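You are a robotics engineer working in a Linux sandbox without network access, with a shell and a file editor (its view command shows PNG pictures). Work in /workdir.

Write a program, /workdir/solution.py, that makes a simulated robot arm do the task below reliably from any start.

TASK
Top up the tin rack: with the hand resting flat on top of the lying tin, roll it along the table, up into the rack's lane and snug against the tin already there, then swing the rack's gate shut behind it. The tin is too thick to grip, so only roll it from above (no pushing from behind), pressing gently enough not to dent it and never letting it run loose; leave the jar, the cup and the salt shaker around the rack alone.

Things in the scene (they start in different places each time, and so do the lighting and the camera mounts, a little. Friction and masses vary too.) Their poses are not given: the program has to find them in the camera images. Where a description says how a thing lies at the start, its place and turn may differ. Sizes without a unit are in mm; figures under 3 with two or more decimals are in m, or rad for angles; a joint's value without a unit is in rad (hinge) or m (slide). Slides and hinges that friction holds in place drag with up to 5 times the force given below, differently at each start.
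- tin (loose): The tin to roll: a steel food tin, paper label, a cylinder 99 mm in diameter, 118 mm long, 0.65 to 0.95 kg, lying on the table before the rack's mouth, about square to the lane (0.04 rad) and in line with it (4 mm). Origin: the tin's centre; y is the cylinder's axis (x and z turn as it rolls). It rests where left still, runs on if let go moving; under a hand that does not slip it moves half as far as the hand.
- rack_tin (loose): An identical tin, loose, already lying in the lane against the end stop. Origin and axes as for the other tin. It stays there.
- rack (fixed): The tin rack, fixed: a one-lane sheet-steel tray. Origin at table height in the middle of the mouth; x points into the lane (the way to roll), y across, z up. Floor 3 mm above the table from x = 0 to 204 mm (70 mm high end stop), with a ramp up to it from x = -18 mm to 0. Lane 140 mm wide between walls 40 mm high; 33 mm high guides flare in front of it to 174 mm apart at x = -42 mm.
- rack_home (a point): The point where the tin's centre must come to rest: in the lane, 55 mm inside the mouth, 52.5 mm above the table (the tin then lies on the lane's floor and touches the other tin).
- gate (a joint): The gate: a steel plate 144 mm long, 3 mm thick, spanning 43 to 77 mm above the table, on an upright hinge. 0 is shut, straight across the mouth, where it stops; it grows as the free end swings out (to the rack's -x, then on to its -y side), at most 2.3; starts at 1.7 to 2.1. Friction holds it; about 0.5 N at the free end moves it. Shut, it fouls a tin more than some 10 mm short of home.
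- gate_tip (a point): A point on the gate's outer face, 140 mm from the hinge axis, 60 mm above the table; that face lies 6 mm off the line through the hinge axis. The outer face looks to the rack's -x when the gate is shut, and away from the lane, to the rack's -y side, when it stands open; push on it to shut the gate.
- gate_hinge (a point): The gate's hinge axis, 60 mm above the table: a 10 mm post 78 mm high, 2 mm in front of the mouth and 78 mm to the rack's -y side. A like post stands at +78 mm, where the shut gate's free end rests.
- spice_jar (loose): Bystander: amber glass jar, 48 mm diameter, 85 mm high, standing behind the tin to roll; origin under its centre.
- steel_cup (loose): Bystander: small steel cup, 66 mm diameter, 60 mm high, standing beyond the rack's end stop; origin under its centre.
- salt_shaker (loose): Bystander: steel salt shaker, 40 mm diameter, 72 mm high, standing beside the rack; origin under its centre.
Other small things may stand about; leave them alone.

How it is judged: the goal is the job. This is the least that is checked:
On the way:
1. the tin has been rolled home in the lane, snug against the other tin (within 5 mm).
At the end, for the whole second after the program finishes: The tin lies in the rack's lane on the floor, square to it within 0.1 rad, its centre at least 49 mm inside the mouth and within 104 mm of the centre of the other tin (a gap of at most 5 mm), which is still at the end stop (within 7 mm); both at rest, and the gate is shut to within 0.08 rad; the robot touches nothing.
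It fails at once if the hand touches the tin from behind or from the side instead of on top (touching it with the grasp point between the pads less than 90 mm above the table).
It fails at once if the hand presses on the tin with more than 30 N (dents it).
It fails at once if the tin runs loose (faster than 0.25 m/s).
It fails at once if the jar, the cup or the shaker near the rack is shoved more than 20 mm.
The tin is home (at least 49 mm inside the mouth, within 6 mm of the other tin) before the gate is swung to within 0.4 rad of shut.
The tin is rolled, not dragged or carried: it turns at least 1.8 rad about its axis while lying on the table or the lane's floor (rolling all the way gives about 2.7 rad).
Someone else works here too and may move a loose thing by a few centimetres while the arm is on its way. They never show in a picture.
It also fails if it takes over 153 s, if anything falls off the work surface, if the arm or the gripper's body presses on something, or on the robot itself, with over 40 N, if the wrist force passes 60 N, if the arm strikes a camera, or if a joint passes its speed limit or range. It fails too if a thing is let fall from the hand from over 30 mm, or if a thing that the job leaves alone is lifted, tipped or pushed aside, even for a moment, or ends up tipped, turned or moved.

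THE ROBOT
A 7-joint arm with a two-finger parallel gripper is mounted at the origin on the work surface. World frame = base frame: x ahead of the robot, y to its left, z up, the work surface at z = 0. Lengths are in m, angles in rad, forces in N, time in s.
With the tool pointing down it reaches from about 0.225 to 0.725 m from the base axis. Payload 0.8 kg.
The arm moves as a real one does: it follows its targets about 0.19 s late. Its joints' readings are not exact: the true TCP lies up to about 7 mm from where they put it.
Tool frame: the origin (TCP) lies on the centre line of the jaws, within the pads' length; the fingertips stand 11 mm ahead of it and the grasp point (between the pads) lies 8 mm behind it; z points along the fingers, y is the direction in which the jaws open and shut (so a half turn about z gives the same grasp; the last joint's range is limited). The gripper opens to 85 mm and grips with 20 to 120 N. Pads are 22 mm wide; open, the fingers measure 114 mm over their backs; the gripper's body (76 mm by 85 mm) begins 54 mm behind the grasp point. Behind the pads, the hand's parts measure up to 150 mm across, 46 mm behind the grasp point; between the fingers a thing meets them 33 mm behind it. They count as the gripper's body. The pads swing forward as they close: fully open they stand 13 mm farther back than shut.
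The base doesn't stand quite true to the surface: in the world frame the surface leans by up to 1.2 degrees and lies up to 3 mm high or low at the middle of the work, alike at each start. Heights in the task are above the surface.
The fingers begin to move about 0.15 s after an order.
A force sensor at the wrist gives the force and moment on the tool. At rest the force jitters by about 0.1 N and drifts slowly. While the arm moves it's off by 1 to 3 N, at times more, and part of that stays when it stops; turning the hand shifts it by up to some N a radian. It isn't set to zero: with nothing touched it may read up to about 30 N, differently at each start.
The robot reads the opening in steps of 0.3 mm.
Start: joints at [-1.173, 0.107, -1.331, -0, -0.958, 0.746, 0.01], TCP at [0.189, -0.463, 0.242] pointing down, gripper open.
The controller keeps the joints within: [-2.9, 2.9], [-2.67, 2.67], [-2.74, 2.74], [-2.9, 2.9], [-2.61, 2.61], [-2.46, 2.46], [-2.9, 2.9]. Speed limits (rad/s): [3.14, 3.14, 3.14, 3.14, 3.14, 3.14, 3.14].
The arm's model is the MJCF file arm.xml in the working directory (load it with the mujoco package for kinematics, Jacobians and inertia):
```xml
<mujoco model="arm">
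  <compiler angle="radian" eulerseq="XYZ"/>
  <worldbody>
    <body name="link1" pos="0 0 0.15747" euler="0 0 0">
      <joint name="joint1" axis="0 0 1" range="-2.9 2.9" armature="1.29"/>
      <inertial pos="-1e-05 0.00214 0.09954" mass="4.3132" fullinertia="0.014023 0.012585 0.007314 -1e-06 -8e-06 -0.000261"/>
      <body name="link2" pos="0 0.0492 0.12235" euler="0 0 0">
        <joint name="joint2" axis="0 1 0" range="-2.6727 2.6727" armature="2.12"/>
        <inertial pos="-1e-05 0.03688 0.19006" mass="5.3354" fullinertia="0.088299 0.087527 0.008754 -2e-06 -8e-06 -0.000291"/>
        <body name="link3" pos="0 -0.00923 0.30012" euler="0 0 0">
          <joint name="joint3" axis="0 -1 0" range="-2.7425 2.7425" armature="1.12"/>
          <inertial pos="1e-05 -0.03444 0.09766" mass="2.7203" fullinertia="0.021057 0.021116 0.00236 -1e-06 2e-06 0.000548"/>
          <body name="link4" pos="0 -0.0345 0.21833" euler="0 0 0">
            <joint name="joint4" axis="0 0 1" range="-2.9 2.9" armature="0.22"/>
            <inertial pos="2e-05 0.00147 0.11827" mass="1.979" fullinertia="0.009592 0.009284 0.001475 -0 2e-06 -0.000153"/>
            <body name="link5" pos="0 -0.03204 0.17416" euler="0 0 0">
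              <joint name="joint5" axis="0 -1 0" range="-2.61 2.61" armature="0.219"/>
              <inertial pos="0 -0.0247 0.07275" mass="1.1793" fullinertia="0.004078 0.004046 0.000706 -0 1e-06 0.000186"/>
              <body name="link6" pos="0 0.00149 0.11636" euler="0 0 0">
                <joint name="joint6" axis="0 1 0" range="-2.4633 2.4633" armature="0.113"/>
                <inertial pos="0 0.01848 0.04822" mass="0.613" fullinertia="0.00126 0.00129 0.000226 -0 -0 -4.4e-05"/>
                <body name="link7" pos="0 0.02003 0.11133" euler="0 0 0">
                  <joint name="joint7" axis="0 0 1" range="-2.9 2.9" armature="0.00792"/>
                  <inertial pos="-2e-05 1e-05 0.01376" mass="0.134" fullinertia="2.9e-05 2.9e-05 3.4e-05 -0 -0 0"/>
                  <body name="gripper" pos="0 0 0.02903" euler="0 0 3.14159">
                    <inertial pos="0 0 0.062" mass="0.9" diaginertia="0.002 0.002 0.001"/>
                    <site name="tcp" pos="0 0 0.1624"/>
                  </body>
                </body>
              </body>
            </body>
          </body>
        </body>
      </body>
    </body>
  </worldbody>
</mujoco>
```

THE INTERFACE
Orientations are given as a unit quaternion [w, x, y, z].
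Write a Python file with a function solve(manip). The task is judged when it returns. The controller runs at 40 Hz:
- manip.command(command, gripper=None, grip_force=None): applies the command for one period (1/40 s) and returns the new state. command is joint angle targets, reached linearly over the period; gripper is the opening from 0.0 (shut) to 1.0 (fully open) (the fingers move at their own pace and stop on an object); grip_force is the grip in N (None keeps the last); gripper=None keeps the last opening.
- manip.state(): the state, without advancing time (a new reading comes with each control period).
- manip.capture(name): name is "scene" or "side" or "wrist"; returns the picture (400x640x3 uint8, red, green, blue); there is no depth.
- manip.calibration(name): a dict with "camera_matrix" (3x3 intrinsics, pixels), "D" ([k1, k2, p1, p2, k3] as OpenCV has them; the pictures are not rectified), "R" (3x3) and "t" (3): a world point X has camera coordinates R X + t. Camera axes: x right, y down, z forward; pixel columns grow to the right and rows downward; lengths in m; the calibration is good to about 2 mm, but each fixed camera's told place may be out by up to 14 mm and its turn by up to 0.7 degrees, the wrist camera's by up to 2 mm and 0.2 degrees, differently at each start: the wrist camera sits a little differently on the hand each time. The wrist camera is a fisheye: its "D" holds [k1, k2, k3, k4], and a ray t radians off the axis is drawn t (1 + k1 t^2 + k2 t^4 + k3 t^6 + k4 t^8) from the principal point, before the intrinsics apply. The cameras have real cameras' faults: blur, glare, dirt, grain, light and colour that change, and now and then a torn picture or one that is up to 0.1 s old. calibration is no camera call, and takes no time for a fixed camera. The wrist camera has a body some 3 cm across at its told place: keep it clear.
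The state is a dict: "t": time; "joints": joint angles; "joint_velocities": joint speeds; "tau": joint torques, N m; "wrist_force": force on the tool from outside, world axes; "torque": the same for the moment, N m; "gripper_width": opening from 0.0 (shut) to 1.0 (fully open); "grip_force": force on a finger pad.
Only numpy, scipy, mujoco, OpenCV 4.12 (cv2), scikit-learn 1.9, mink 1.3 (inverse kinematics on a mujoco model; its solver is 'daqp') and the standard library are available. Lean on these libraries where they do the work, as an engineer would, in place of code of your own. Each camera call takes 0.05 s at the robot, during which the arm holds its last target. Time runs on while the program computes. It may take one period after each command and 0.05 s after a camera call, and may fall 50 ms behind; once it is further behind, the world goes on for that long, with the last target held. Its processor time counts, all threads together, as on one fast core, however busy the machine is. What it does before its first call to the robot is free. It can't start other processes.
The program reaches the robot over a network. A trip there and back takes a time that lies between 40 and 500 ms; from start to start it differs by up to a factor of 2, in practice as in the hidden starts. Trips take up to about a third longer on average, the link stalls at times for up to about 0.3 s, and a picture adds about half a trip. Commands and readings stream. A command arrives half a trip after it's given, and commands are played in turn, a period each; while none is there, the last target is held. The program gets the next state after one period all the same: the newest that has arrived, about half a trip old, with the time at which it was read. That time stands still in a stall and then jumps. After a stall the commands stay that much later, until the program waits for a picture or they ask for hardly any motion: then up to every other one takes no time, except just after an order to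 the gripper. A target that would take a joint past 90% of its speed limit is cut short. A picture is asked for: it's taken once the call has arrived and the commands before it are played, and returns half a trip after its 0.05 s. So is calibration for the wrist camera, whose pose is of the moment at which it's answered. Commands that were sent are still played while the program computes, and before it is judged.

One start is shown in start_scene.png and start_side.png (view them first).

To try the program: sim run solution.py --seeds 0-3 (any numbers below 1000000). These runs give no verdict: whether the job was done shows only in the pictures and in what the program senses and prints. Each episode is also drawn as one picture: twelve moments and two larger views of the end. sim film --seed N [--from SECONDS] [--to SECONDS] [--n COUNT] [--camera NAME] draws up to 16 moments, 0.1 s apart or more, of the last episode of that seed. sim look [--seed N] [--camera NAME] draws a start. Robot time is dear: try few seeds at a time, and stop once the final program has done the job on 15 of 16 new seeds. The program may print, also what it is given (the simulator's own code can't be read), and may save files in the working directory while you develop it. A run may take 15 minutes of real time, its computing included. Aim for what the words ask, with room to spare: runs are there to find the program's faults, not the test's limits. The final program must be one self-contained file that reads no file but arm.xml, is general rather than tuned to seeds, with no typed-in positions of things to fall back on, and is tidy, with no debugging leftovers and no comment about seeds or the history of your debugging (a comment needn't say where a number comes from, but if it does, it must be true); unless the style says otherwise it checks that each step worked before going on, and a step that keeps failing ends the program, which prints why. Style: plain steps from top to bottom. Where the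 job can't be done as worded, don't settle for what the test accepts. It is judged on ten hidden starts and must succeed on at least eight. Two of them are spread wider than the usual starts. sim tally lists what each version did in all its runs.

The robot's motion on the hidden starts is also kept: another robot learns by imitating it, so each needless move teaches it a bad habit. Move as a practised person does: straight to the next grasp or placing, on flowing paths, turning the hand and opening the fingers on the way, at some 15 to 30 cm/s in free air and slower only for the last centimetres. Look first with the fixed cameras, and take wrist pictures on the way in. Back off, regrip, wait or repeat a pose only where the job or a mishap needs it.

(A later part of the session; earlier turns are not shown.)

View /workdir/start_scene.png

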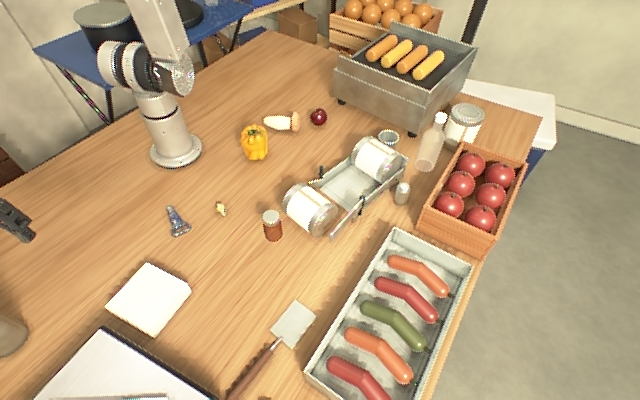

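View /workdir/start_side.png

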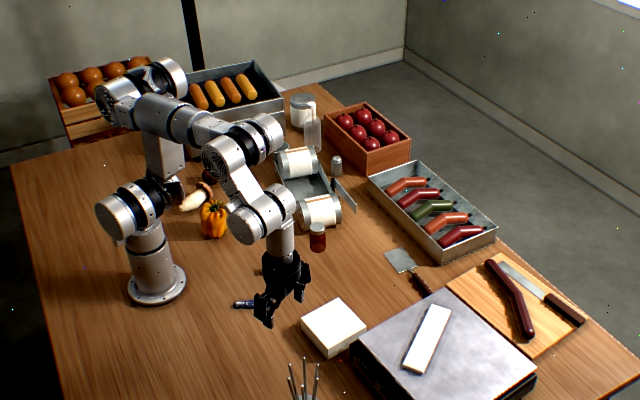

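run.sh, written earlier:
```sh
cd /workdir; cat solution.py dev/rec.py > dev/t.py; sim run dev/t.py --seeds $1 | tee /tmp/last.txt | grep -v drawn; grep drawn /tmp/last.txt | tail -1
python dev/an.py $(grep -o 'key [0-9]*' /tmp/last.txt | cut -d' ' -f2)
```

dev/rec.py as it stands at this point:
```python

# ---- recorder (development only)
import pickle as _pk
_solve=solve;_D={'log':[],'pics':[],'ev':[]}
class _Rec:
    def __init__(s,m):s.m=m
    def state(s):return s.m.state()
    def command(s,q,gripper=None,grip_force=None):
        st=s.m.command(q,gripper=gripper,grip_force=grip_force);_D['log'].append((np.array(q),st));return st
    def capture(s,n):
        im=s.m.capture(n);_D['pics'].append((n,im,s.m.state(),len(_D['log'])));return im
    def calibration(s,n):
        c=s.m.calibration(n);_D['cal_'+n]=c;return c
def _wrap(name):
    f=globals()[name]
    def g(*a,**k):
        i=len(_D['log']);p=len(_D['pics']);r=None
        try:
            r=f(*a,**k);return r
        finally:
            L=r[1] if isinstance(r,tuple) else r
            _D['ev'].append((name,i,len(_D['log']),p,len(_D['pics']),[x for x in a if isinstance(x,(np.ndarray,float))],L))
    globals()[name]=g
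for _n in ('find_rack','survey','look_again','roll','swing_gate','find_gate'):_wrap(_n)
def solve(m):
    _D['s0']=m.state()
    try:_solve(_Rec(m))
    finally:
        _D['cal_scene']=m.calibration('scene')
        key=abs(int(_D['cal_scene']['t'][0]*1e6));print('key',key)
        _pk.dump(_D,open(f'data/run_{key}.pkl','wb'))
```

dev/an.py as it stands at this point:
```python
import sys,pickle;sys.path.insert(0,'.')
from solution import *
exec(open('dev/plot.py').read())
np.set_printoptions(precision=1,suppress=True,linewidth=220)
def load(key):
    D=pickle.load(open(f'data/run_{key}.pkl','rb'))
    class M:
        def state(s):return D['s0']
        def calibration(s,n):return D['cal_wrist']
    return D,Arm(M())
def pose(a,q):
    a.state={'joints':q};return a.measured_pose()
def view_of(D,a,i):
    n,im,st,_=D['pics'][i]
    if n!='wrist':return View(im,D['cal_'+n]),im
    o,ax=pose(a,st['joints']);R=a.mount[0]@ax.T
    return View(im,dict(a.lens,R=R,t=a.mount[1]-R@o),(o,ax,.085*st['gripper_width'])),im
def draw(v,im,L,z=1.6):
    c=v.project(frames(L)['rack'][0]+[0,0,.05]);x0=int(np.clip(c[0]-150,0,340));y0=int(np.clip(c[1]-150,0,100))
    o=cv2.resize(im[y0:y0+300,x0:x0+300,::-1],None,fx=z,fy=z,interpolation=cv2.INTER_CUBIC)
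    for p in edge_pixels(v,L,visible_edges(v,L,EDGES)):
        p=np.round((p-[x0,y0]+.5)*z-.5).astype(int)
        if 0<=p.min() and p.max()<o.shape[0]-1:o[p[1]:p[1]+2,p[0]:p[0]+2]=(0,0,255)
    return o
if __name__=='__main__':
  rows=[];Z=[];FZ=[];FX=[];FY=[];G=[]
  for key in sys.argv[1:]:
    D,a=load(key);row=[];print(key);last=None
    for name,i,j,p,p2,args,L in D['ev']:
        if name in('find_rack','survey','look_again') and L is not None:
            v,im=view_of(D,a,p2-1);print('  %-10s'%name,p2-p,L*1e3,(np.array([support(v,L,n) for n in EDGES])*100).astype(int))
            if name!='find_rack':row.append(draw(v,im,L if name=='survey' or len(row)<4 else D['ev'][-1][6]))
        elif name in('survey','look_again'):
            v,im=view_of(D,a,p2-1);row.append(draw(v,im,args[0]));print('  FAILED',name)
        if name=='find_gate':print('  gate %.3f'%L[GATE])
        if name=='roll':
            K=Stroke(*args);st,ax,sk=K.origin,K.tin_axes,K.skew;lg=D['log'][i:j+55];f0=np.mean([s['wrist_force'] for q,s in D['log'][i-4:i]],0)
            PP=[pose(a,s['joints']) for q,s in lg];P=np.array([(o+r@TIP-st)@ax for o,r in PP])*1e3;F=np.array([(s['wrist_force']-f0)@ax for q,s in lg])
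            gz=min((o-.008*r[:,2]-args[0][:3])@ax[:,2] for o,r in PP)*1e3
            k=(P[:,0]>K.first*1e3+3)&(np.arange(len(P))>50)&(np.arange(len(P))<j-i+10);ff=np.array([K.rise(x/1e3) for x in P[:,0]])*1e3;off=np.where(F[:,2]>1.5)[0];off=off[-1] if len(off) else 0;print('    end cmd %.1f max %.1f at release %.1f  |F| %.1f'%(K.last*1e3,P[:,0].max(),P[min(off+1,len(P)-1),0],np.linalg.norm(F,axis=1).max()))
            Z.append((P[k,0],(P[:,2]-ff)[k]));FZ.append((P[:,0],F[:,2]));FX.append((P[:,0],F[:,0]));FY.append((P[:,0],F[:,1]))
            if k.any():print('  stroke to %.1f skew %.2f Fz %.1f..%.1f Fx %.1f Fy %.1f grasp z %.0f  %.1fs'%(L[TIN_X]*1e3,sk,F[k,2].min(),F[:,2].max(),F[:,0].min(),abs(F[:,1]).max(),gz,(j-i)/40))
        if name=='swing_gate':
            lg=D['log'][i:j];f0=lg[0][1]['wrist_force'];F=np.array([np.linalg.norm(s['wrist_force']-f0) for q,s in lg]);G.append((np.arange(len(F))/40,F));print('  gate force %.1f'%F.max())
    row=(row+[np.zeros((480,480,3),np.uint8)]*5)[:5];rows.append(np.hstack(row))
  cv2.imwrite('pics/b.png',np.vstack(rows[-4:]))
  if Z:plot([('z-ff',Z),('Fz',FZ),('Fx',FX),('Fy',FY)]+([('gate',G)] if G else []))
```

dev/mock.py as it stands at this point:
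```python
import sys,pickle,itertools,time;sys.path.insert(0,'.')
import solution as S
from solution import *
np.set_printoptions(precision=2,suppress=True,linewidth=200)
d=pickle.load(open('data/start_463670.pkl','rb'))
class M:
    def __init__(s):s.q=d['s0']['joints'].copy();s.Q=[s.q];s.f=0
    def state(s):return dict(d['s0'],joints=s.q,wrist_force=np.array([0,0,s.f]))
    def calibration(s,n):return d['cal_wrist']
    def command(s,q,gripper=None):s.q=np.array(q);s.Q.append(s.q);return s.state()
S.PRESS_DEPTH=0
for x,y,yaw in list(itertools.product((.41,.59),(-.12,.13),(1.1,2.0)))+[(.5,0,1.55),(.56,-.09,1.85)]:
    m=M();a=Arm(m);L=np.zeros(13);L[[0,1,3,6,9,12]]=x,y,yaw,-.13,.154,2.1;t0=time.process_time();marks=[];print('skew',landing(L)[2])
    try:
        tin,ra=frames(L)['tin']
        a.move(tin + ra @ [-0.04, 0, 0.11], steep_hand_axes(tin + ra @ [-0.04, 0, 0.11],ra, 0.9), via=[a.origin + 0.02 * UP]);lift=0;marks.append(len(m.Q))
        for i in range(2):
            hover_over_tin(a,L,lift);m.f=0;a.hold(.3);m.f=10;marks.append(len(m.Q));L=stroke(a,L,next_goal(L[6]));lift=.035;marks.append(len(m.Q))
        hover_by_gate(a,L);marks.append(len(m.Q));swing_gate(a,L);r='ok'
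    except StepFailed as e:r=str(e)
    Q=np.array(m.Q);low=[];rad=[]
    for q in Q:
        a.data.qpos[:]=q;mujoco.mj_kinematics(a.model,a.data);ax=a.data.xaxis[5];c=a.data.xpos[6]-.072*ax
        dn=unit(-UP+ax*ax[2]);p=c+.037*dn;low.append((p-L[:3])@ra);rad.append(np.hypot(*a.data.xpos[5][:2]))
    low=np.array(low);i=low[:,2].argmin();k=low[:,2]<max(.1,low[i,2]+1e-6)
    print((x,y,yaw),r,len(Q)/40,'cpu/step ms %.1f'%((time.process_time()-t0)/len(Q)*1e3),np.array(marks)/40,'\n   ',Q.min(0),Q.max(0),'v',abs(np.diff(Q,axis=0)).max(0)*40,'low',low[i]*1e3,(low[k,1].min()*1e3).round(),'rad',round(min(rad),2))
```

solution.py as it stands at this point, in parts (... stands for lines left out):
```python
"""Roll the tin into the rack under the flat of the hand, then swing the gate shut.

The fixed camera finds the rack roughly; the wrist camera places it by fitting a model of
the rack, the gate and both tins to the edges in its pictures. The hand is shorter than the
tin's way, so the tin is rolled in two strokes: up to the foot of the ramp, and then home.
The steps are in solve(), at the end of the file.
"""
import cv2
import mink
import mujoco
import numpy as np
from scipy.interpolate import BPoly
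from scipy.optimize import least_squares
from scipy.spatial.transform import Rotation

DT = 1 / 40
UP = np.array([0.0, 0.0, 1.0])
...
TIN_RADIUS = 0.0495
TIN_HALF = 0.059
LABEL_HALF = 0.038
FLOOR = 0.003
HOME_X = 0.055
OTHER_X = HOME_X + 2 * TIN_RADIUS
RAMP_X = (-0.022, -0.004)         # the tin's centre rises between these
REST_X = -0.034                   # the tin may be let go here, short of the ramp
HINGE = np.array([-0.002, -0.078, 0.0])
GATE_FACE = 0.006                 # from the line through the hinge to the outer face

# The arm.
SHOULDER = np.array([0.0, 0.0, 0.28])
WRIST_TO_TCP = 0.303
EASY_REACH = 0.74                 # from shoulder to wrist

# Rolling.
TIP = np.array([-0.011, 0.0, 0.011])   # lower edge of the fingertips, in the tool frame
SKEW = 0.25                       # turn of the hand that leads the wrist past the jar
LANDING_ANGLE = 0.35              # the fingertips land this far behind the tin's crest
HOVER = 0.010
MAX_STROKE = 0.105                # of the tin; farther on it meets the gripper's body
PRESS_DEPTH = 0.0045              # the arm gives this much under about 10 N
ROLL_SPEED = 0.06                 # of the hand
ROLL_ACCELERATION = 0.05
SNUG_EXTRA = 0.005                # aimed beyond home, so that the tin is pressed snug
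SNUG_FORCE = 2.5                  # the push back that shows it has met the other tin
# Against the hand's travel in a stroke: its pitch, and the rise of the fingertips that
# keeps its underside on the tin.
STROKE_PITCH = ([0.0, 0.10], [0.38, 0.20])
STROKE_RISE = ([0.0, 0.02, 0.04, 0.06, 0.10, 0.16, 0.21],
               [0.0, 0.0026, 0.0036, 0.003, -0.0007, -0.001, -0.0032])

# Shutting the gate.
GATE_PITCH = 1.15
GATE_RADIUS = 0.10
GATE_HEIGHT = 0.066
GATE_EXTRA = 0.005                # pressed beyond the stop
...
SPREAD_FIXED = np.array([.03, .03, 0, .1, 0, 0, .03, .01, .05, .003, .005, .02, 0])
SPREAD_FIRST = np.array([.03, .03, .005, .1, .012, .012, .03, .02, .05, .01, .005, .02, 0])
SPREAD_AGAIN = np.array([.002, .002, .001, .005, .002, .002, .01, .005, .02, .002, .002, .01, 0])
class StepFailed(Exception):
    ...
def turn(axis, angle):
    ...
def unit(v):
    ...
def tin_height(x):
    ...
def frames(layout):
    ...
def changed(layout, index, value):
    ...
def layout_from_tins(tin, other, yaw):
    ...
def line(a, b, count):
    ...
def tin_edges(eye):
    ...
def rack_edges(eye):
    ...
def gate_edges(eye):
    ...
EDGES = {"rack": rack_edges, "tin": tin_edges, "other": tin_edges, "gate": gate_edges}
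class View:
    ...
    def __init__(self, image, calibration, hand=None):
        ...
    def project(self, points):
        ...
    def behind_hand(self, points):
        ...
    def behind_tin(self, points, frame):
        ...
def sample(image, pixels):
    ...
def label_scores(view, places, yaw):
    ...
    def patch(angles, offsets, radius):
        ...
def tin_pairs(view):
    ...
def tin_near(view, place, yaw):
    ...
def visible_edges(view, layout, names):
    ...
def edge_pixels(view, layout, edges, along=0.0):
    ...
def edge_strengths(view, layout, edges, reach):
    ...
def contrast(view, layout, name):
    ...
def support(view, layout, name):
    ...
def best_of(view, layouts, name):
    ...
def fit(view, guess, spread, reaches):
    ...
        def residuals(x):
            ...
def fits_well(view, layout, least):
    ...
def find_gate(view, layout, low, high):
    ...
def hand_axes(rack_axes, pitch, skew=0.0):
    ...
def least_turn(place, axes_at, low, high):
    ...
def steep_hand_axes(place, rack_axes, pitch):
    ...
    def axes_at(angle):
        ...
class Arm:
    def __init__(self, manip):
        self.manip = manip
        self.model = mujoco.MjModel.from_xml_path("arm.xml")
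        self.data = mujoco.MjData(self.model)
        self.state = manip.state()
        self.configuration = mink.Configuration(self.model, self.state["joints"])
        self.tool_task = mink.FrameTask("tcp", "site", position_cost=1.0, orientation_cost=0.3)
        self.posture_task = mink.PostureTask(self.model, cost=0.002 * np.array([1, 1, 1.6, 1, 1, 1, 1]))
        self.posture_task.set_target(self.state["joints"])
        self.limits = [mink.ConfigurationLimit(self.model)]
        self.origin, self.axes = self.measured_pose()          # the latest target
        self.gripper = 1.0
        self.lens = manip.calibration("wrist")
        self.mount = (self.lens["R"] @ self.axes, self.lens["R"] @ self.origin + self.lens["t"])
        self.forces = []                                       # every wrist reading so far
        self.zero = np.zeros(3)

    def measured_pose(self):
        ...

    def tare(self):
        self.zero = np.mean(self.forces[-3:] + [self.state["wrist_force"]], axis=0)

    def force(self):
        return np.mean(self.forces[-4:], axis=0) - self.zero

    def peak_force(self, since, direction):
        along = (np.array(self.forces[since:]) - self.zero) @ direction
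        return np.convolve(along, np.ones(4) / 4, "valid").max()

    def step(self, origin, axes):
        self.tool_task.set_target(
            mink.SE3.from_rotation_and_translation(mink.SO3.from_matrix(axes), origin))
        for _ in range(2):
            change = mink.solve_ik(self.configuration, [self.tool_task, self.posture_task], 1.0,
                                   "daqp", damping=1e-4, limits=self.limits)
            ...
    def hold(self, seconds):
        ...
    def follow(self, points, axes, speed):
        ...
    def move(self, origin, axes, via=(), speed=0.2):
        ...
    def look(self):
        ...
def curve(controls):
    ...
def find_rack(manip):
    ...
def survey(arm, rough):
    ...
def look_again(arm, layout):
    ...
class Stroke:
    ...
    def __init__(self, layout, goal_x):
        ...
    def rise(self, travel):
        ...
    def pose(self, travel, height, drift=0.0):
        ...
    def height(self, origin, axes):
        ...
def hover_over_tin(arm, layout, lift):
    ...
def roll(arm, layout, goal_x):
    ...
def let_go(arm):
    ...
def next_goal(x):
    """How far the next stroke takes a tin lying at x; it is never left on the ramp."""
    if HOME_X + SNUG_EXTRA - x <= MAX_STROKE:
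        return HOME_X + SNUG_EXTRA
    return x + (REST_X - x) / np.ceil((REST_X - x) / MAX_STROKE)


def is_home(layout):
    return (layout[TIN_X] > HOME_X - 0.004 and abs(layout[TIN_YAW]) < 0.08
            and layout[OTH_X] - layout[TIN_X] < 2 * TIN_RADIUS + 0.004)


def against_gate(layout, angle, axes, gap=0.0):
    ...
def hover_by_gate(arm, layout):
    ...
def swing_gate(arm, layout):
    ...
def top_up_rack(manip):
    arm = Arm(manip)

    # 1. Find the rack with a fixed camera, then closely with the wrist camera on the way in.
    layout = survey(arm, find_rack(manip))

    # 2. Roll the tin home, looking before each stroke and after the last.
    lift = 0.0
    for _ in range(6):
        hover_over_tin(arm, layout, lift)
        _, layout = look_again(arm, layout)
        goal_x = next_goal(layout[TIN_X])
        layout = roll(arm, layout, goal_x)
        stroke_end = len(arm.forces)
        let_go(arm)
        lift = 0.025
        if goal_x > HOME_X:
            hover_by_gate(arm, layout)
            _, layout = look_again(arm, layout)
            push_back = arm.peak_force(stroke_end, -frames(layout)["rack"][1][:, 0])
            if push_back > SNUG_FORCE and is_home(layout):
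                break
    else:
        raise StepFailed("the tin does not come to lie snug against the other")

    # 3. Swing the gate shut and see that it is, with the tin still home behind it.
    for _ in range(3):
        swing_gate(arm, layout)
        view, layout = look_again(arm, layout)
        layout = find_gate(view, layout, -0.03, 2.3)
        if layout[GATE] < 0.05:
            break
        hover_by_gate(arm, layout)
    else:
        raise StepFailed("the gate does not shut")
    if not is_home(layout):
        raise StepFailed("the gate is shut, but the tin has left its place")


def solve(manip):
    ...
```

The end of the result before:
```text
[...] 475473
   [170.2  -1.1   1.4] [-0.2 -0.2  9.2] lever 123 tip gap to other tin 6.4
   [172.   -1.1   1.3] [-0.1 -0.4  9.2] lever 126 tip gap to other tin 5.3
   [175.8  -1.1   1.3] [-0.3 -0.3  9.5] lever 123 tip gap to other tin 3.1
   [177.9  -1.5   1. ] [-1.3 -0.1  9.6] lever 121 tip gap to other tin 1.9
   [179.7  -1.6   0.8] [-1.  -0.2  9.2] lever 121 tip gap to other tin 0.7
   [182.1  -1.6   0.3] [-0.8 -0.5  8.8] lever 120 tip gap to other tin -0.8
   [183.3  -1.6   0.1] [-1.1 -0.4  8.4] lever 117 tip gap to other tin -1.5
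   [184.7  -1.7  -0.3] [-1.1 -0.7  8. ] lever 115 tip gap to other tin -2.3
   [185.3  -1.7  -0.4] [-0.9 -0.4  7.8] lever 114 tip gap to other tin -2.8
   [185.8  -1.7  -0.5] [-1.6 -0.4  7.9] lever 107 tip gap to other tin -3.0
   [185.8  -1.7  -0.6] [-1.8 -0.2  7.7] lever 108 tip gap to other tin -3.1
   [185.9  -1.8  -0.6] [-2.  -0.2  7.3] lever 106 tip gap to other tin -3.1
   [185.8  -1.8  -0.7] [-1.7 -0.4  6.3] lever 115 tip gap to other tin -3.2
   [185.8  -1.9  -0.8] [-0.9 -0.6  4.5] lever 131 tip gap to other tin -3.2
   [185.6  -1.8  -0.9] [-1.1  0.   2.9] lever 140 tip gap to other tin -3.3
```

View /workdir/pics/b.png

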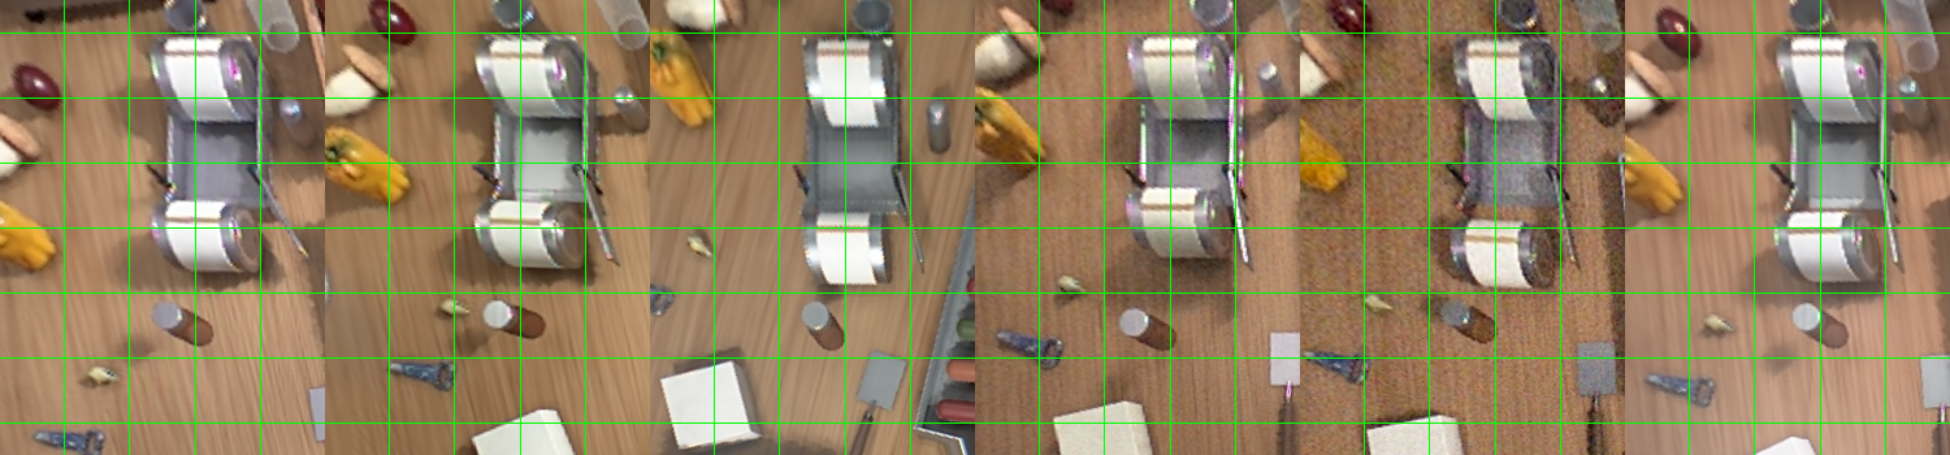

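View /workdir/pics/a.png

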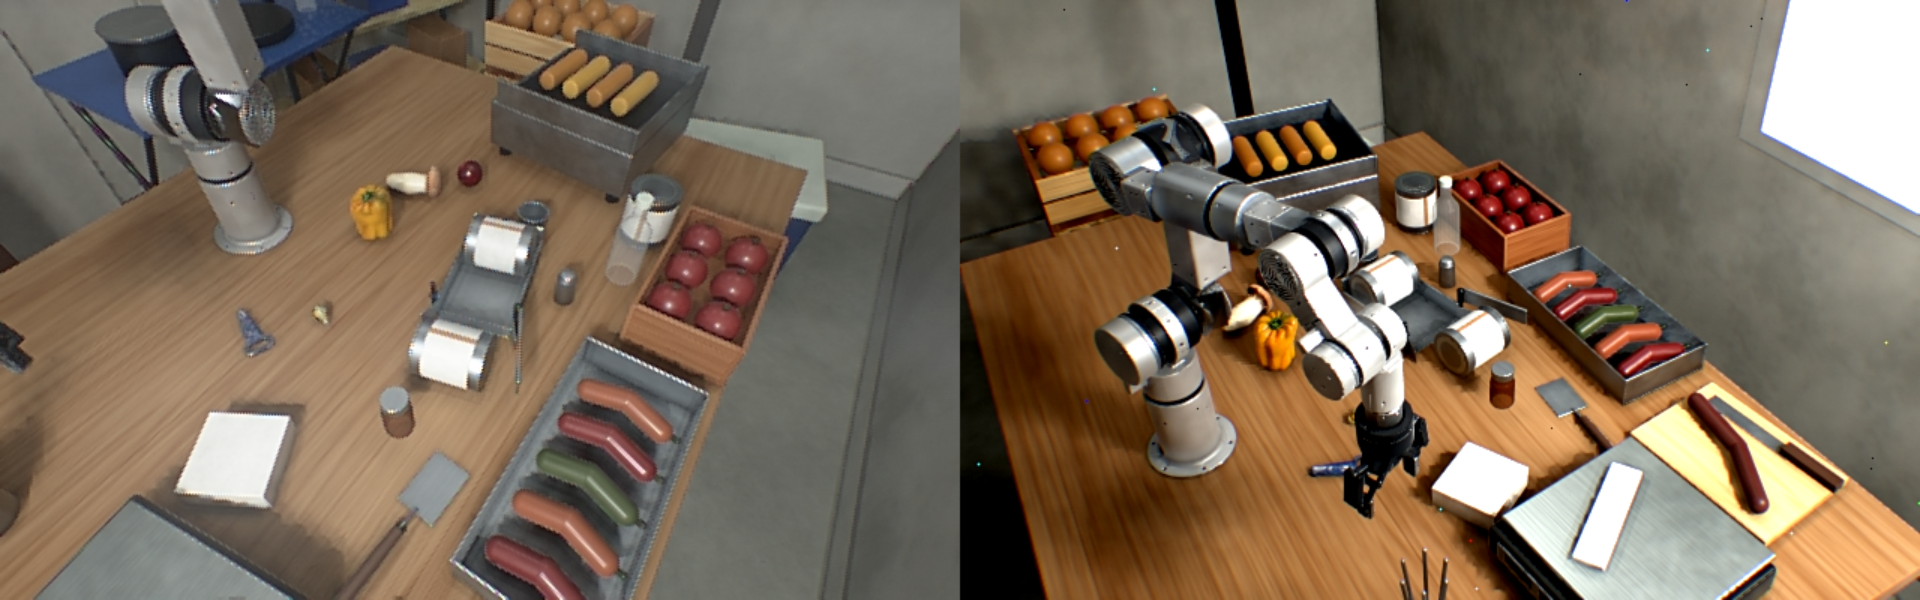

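```bash
cd /workdir; python - <<'E'
s=open('solution.py').read()
def rep(a,b):
    global s
    assert a in s,a
    s=s.replace(a,b)
rep("REST_X = -0.034 ","REST_X = -0.032 ")
rep("SKEW = 0.25 ","SKEW = 0.38 ")
rep("LANDING_ANGLE = 0.35 ","LANDING_ANGLE = 0.42 ")
rep("MAX_STROKE = 0.105 ","MAX_STROKE = 0.100 ")
rep("\nSNUG_FORCE = 2.5                  # the push back that shows it has met the other tin","")
rep("STROKE_PITCH = ([0.0, 0.10], [0.38, 0.20])","STROKE_PITCH = ([0.0, 0.10, 0.17], [0.38, 0.21, 0.15])")
rep("STROKE_RISE = ([0.0, 0.02, 0.04, 0.06, 0.10, 0.16, 0.21],\n               [0.0, 0.0026, 0.0036, 0.003, -0.0007, -0.001, -0.0032])","STROKE_RISE = ([0.0, 0.025, 0.047, 0.067, 0.105, 0.14, 0.17, 0.20],\n               [0.0, 0.0038, 0.005, 0.0042, 0.0007, 0.001, 0.003, 0.002])")
rep('''
    def peak_force(self, since, direction):
        along = (np.array(self.forces[since:]) - self.zero) @ direction
        return np.convolve(along, np.ones(4) / 4, "valid").max()
''','')
rep("self.forces = []                                       # every wrist reading so far","self.forces = deque(maxlen=4)")
rep('np.mean(self.forces[-3:] + [self.state["wrist_force"]], axis=0)','np.mean([*self.forces, self.state["wrist_force"]], axis=0)')
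rep("np.mean(self.forces[-4:], axis=0)","np.mean(self.forces, axis=0)")
rep("import cv2\n","from collections import deque\n\nimport cv2\n")
rep('''        _, layout = look_again(arm, layout)
        goal_x''','''        if layout[TIN_X] < 0:                 # farther in, the fingers hide it
            _, layout = look_again(arm, layout)
        goal_x''')
rep("        stroke_end = len(arm.forces)\n","")
rep('''            push_back = arm.peak_force(stroke_end, -frames(layout)["rack"][1][:, 0])
            if push_back > SNUG_FORCE and is_home(layout):''','''            if is_home(layout, 0.003):''')
rep("def is_home(layout):","def is_home(layout, slack):")
rep("HOME_X - 0.004 and","HOME_X - slack and");rep("2 * TIN_RADIUS + 0.004)","2 * TIN_RADIUS + slack)")
rep("if not is_home(layout):","if not is_home(layout, 0.005):")
open('solution.py','w').write(s)
s=open('dev/rec.py').read()
rep("        _D['cal_scene']=m.calibration('scene')","        _D['cal_scene']=m.calibration('scene');_D['end']=m.capture('scene')")
open('dev/rec.py','w').write(s)
s=open('dev/an.py').read()
rep("rows=[];","rows=[];SC=[];")
rep("    row=(row+","    if 'end' in D:SC.append(np.vstack([D['pics'][0][1][60:380,100:520],D['end'][60:380,100:520]]))\n    row=(row+")
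rep("  if Z:","  if SC:cv2.imwrite('pics/c.png',np.hstack(SC)[:,:,::-1])\n  if Z:")
rep("if k.any():print","oc=frames(args[0])['other'][0];gp=min(np.hypot(*((o+r@TIP-oc)@ax)[[0,2]]) for o,r in PP)-TIN_R;print('    tip gap %.1f'%(gp*1e3+3))\n            if k.any():print".replace('TIN_R;','TIN_RADIUS;'))
open('dev/an.py','w').write(s)
s=open('dev/mock.py').read()
rep("L=stroke(a,L,next_goal(L[6]))","L=roll(a,L,next_goal(L[6]));let_go(a)");rep("print('skew',landing(L)[2])","print('skew',Stroke(L,0).skew)");rep("m.f=0;a.hold(.3);m.f=10;","m.f=0;a.hold(.3);a.tare=lambda:0;m.f=10;")
open('dev/mock.py','w').write(s)
E
python dev/mock.py; bash dev/run.sh 8-11
```

View /workdir/pics/a.png

View /workdir/pics/c.png

```text
skew 0.38
(0.41, -0.12, 1.1) ok 23.15 cpu/step ms 0.5 [ 2.73  3.95  9.38 10.9  16.12 17.98] 
    [-1.47 -0.2  -2.26  0.   -1.14  0.3  -2.68] [-0.72  0.52 -1.27  1.35 -0.81  0.75  0.01] v [0.65 0.61 1.27 0.97 0.27 0.48 1.92] low [-228.63  163.59   70.98] 157.0 rad 0.28
skew 0.38
(0.41, -0.12, 2.0) ok 24.1 cpu/step ms 0.5 [ 3.67  4.9  10.32 11.85 17.07 18.93] 
    [-1.17 -0.05 -1.55  0.   -1.21  0.52 -2.61] [-0.37  1.18 -0.66  0.83 -0.62  1.62  0.01] v [0.48 0.78 0.92 1.01 0.63 0.81 1.64] low [-252.36  153.65   64.31] 148.0 rad 0.38
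skew 0.38
(0.41, 0.13, 1.1) ok 23.3 cpu/step ms 0.5 [ 2.88  4.1   9.53 11.05 16.27 18.12] 
    [-1.39 -0.6  -2.74  0.   -1.33  0.04 -2.9 ] [-0.08  0.21 -1.34  2.17 -0.86  0.75  0.01] v [1.1  1.03 1.35 2.01 0.75 0.72 1.97] low [-243.95  174.07   82.33] 165.0 rad 0.13
skew 0.38
(0.41, 0.13, 2.0) ok 24.1 cpu/step ms 0.5 [ 3.67  4.9  10.32 11.85 17.07 18.93] 
    [-1.17 -0.27 -1.99  0.   -1.18  0.4  -2.62] [-0.01  0.76 -1.08  1.13 -0.75  0.97  0.01] v [0.56 0.73 1.19 0.85 0.44 0.48 1.49] low [-250.86  157.19   66.64] 151.0 rad 0.31
skew 0.38
(0.59, -0.12, 1.1) ok 23.15 cpu/step ms 0.5 [ 2.73  3.95  9.38 10.9  16.12 17.98] 
    [-1.17 -0.08 -1.84  0.   -0.99  0.4  -2.52] [-0.49  0.98 -0.69  1.63 -0.43  1.11  0.01] v [0.52 0.78 1.42 1.25 0.61 0.99 1.7 ] low [-229.67  151.47   62.5 ] 141.0 rad 0.37
skew 0.8
(0.59, -0.12, 2.0) ok 23.7 cpu/step ms 0.5 [ 3.1   4.53  9.95 11.5  16.73 18.6 ] 
    [-1.17  0.   -1.5   0.   -1.03  0.47 -2.41] [-0.33  1.31 -0.56  1.21 -0.42  1.37  0.01] v [0.43 0.88 1.04 0.87 0.62 0.8  1.4 ] low [-174.09  239.17   45.5 ] 174.0 rad 0.39
skew 0.38
(0.59, 0.13, 1.1) ok 23.7 cpu/step ms 0.5 [ 3.27  4.5   9.93 11.45 16.68 18.52] 
    [-1.17 -0.36 -2.26  0.   -1.13  0.2  -2.76] [-0.04  0.68 -1.08  2.21 -0.63  0.75  0.01] v [0.62 0.57 1.33 2.19 0.31 0.75 1.95] low [-245.66  168.24   76.14] 159.0 rad 0.28
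skew 0.38
(0.59, 0.13, 2.0) ok 24.15 cpu/step ms 0.5 [ 3.77  5.   10.43 11.95 17.18 19.02] 
    [-1.17 -0.15 -1.65  0.   -1.04  0.41 -2.37] [-0.01  1.17 -0.66  1.26 -0.42  1.33  0.01] v [0.38 0.89 0.91 0.97 0.63 0.81 1.28] low [-235.49  136.05   55.44] 127.0 rad 0.35
skew 0.38
(0.5, 0, 1.55) ok 23.625 cpu/step ms 0.4 [ 3.2   4.42  9.85 11.38 16.6  18.45] 
    [-1.17 -0.16 -1.93  0.   -1.1   0.42 -2.56] [-0.33  0.79 -0.92  1.32 -0.62  0.97  0.01] v [0.54 0.75 1.3  0.94 0.51 0.64 1.61] low [-241.21  153.43   63.9 ] 145.0 rad 0.35
skew 0.5400000000000001
(0.56, -0.09, 1.85) ok 23.55 cpu/step ms 0.5 [ 3.08  4.38  9.8  11.35 16.57 18.43] 
    [-1.17 -0.03 -1.54  0.   -1.05  0.48 -2.39] [-0.35  1.2  -0.67  1.15 -0.45  1.34  0.01] v [0.36 0.93 0.95 0.87 0.65 0.89 1.59] low [-230.7   181.91   53.75] 136.0 rad 0.38
seed 8: ran (32.47 s, 0.45 s of it while the program computed)
  peaks (forces smoothed over 0.04 s; joint_speed as a share of its limit): {'wrist_N': 11.43, 'joint_speed': 0.47}
  printed:
    The tin is home and the gate is shut.
    key 440080
seed 9: ran (32.73 s, 0.62 s of it while the program computed)
  peaks (forces smoothed over 0.04 s; joint_speed as a share of its limit): {'wrist_N': 12.61, 'joint_speed': 0.5}
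  printed:
    The tin is home and the gate is shut.
    key 487731
seed 10: ran (31.6 s, 0.51 s of it while the program computed)
  peaks (forces smoothed over 0.04 s; joint_speed as a share of its limit): {'wrist_N': 9.5, 'joint_speed': 0.49}
  printed:
    The tin is home and the gate is shut.
    key 510580
seed 11: ran (30.57 s, 0.55 s of it while the program computed)
  peaks (forces smoothed over 0.04 s; joint_speed as a share of its limit): {'wrist_N': 8.85, 'joint_speed': 0.49}
  printed:
    The tin is home and the gate is shut.
    key 434720
4 run
seed 11 drawn, picture: /workdir/pics/film_19_11.png
440080
  find_rack  1 [ 495.9   59.1    0.  1717.9    0.     0.   -77.4   -4.7  -20.9  152.2   -4.9    2.4 1900. ] [80 94 94 26]
  gate 1.812
  survey     1 [ 483.6   76.    -0.3 1719.1   -9.    -4.7  -82.7   -2.8   12.8  152.8    1.6   10.6 1812. ] [86 95 96 86]
  look_again 1 [ 481.7   74.9   -0.6 1718.2   -9.2   -4.8  -82.2   -1.6    4.4  153.3    1.5   11.4 1812. ] [86 94 99 63]
    end cmd 100.5 max 101.2 at release 99.7  |F| 11.9
    tip gap 113.6
  stroke to -32.0 skew 0.38 Fz 7.9..11.7 Fx -2.4 Fy 1.7 grasp z 109  4.2s
  look_again 1 [ 482.3   72.9   -1.4 1720.3  -10.    -5.   -32.5   -2.5    2.5  153.5    1.4   12.9 1812. ] [ 86 100  94   0]
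    end cmd 184.9 max 184.0 at release 183.1  |F| 11.1
    tip gap 4.9
  stroke to 55.0 skew 0.38 Fz 7.8..11.0 Fx -3.5 Fy 2.8 grasp z 110  5.6s
  look_again 1 [ 481.9   74.4   -2.2 1727.   -10.7   -4.9   57.    -4.7    2.4  154.3   -2.4   14.9 1812. ] [96 94 96 79]
  gate force 5.4
  look_again 1 [ 483.7   74.9    0.5 1731.7  -10.5   -4.6   54.    -3.6    6.5  154.1   -1.    13.5 1812. ] [ 76  91 100  62]
  gate -0.030
487731
  find_rack  1 [ 439.6   -7.1    0.  1728.8    0.     0.   -91.7    1.7   13.2  154.3   -4.3    8.4 1900. ] [82 98 95 45]
  gate 2.040
  survey     1 [ 455.5  -12.9    1.7 1714.6   -8.9  -10.   -92.     0.9   42.9  153.2    1.7   14.7 2040. ] [ 75  96  93 100]
  look_again 1 [ 453.4  -14.2    1.1 1719.1   -8.7  -10.   -91.4    1.1   41.9  153.3   -0.    13.  2040. ] [86 94 94 55]
    end cmd 118.8 max 118.3 at release 116.5  |F| 12.9
    tip gap 105.9
  stroke to -32.0 skew 0.38 Fz 9.0..12.9 Fx -2.5 Fy 1.6 grasp z 108  4.4s
  look_again 1 [ 453.6  -15.    -0.2 1724.9   -9.7   -9.8  -32.5    3.2   41.8  152.8   -1.1   10.  2040. ] [83 87 93 60]
    end cmd 185.1 max 183.9 at release 182.8  |F| 12.3
    tip gap 4.7
  stroke to 55.0 skew 0.38 Fz 8.2..12.2 Fx -3.5 Fy 2.7 grasp z 111  5.4s
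  look_again 1 [ 453.8  -14.8   -0.4 1730.5  -10.1   -9.5   56.6    5.2   14.2  154.    -2.9   14.1 2040. ] [97 85 94 70]
  gate force 6.5
  look_again 1 [ 455.7  -14.4    2.  1729.9  -10.    -9.2   53.5    6.1    7.7  154.7   -1.7    8.8 2040. ] [86 90 97  9]
  gate 0.006
510580
  find_rack  1 [ 508.2   45.9    0.  1390.4    0.     0.  -101.5   -2.2   14.5  154.7   -3.    -1.3 1900. ] [97 89 89 34]
  gate 2.076
  survey     1 [ 504.9   32.8   -0.2 1396.5   -6.4    2.3 -101.6   -3.5   28.6  152.5    1.     5.3 2076. ] [90 92 95 77]
  look_again 1 [ 504.2   32.9   -0.4 1398.    -7.7    2.1 -101.1   -2.3   34.6  151.9    1.4    4.9 2076. ] [ 91  97 100  55]
    end cmd 138.3 max 137.6 at release 136.6  |F| 10.3
    tip gap 95.9
  stroke to -32.0 skew 0.38 Fz 6.5..10.0 Fx -2.2 Fy 2.7 grasp z 109  4.3s
  look_again 1 [ 505.3   31.1   -1.9 1398.9   -8.9    2.5  -32.5   -0.3   30.3  152.2    1.8    5.6 2076. ] [89 93 98 40]
    end cmd 184.9 max 184.0 at release 183.0  |F| 8.8
    tip gap 5.3
  stroke to 55.0 skew 0.38 Fz 5.4..8.0 Fx -2.4 Fy 3.2 grasp z 112  5.1s
  look_again 1 [ 505.9   31.7   -2.7 1398.4   -9.3    3.2   56.4    0.1    4.7  153.1   -0.2    4.2 2076. ] [96 95 94 76]
  gate force 3.5
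  look_again 1 [ 507.5   31.6   -0.2 1391.9   -8.3    3.1   55.4    2.1    0.5  154.     3.     8.1 2076. ] [84 94 95 51]
  gate -0.018
434720
  find_rack  1 [ 469.5   76.6    0.  1314.6    0.     0.  -120.7   -0.6  -19.   151.1   -5.4   10.6 1900. ] [81 91 90 56]
  gate 1.812
  survey     1 [ 484.3   86.6   -1.4 1313.6  -10.6   -7.9 -121.5    1.9   -7.2  152.9    2.5    9.8 1812. ] [ 91 100  95  89]
  look_again 1 [ 482.5   86.7   -1.4 1317.1  -11.4   -8.2 -121.2    2.2   -5.6  151.9    1.5   10.8 1812. ] [84 89 98 79]
    end cmd 178.4 max 178.0 at release 177.2  |F| 9.2
    tip gap 77.3
  stroke to -32.0 skew 0.38 Fz 5.9..9.0 Fx -2.2 Fy 1.9 grasp z 110  4.9s
  look_again 1 [ 482.6   86.1   -2.  1320.5  -12.1   -7.6  -32.6    1.1  -15.5  152.7    1.     9.7 1812. ] [85 88 94  0]
    end cmd 185.2 max 184.4 at release 182.9  |F| 8.8
    tip gap 5.4
  stroke to 55.0 skew 0.38 Fz 5.1..8.2 Fx -2.6 Fy 3.1 grasp z 112  5.0s
  look_again 1 [ 482.4   86.7   -3.7 1321.8  -13.2   -7.7   56.9   -3.8   -4.2  152.8   -2.5   14.6 1812. ] [ 95  99 100  37]
  gate force 5.1
  look_again 1 [ 483.4   87.5   -0.6 1325.   -12.8   -7.3   53.8   -2.2    3.6  153.4   -0.6   10.7 1812. ] [82 87 94 79]
  gate 0.006
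```

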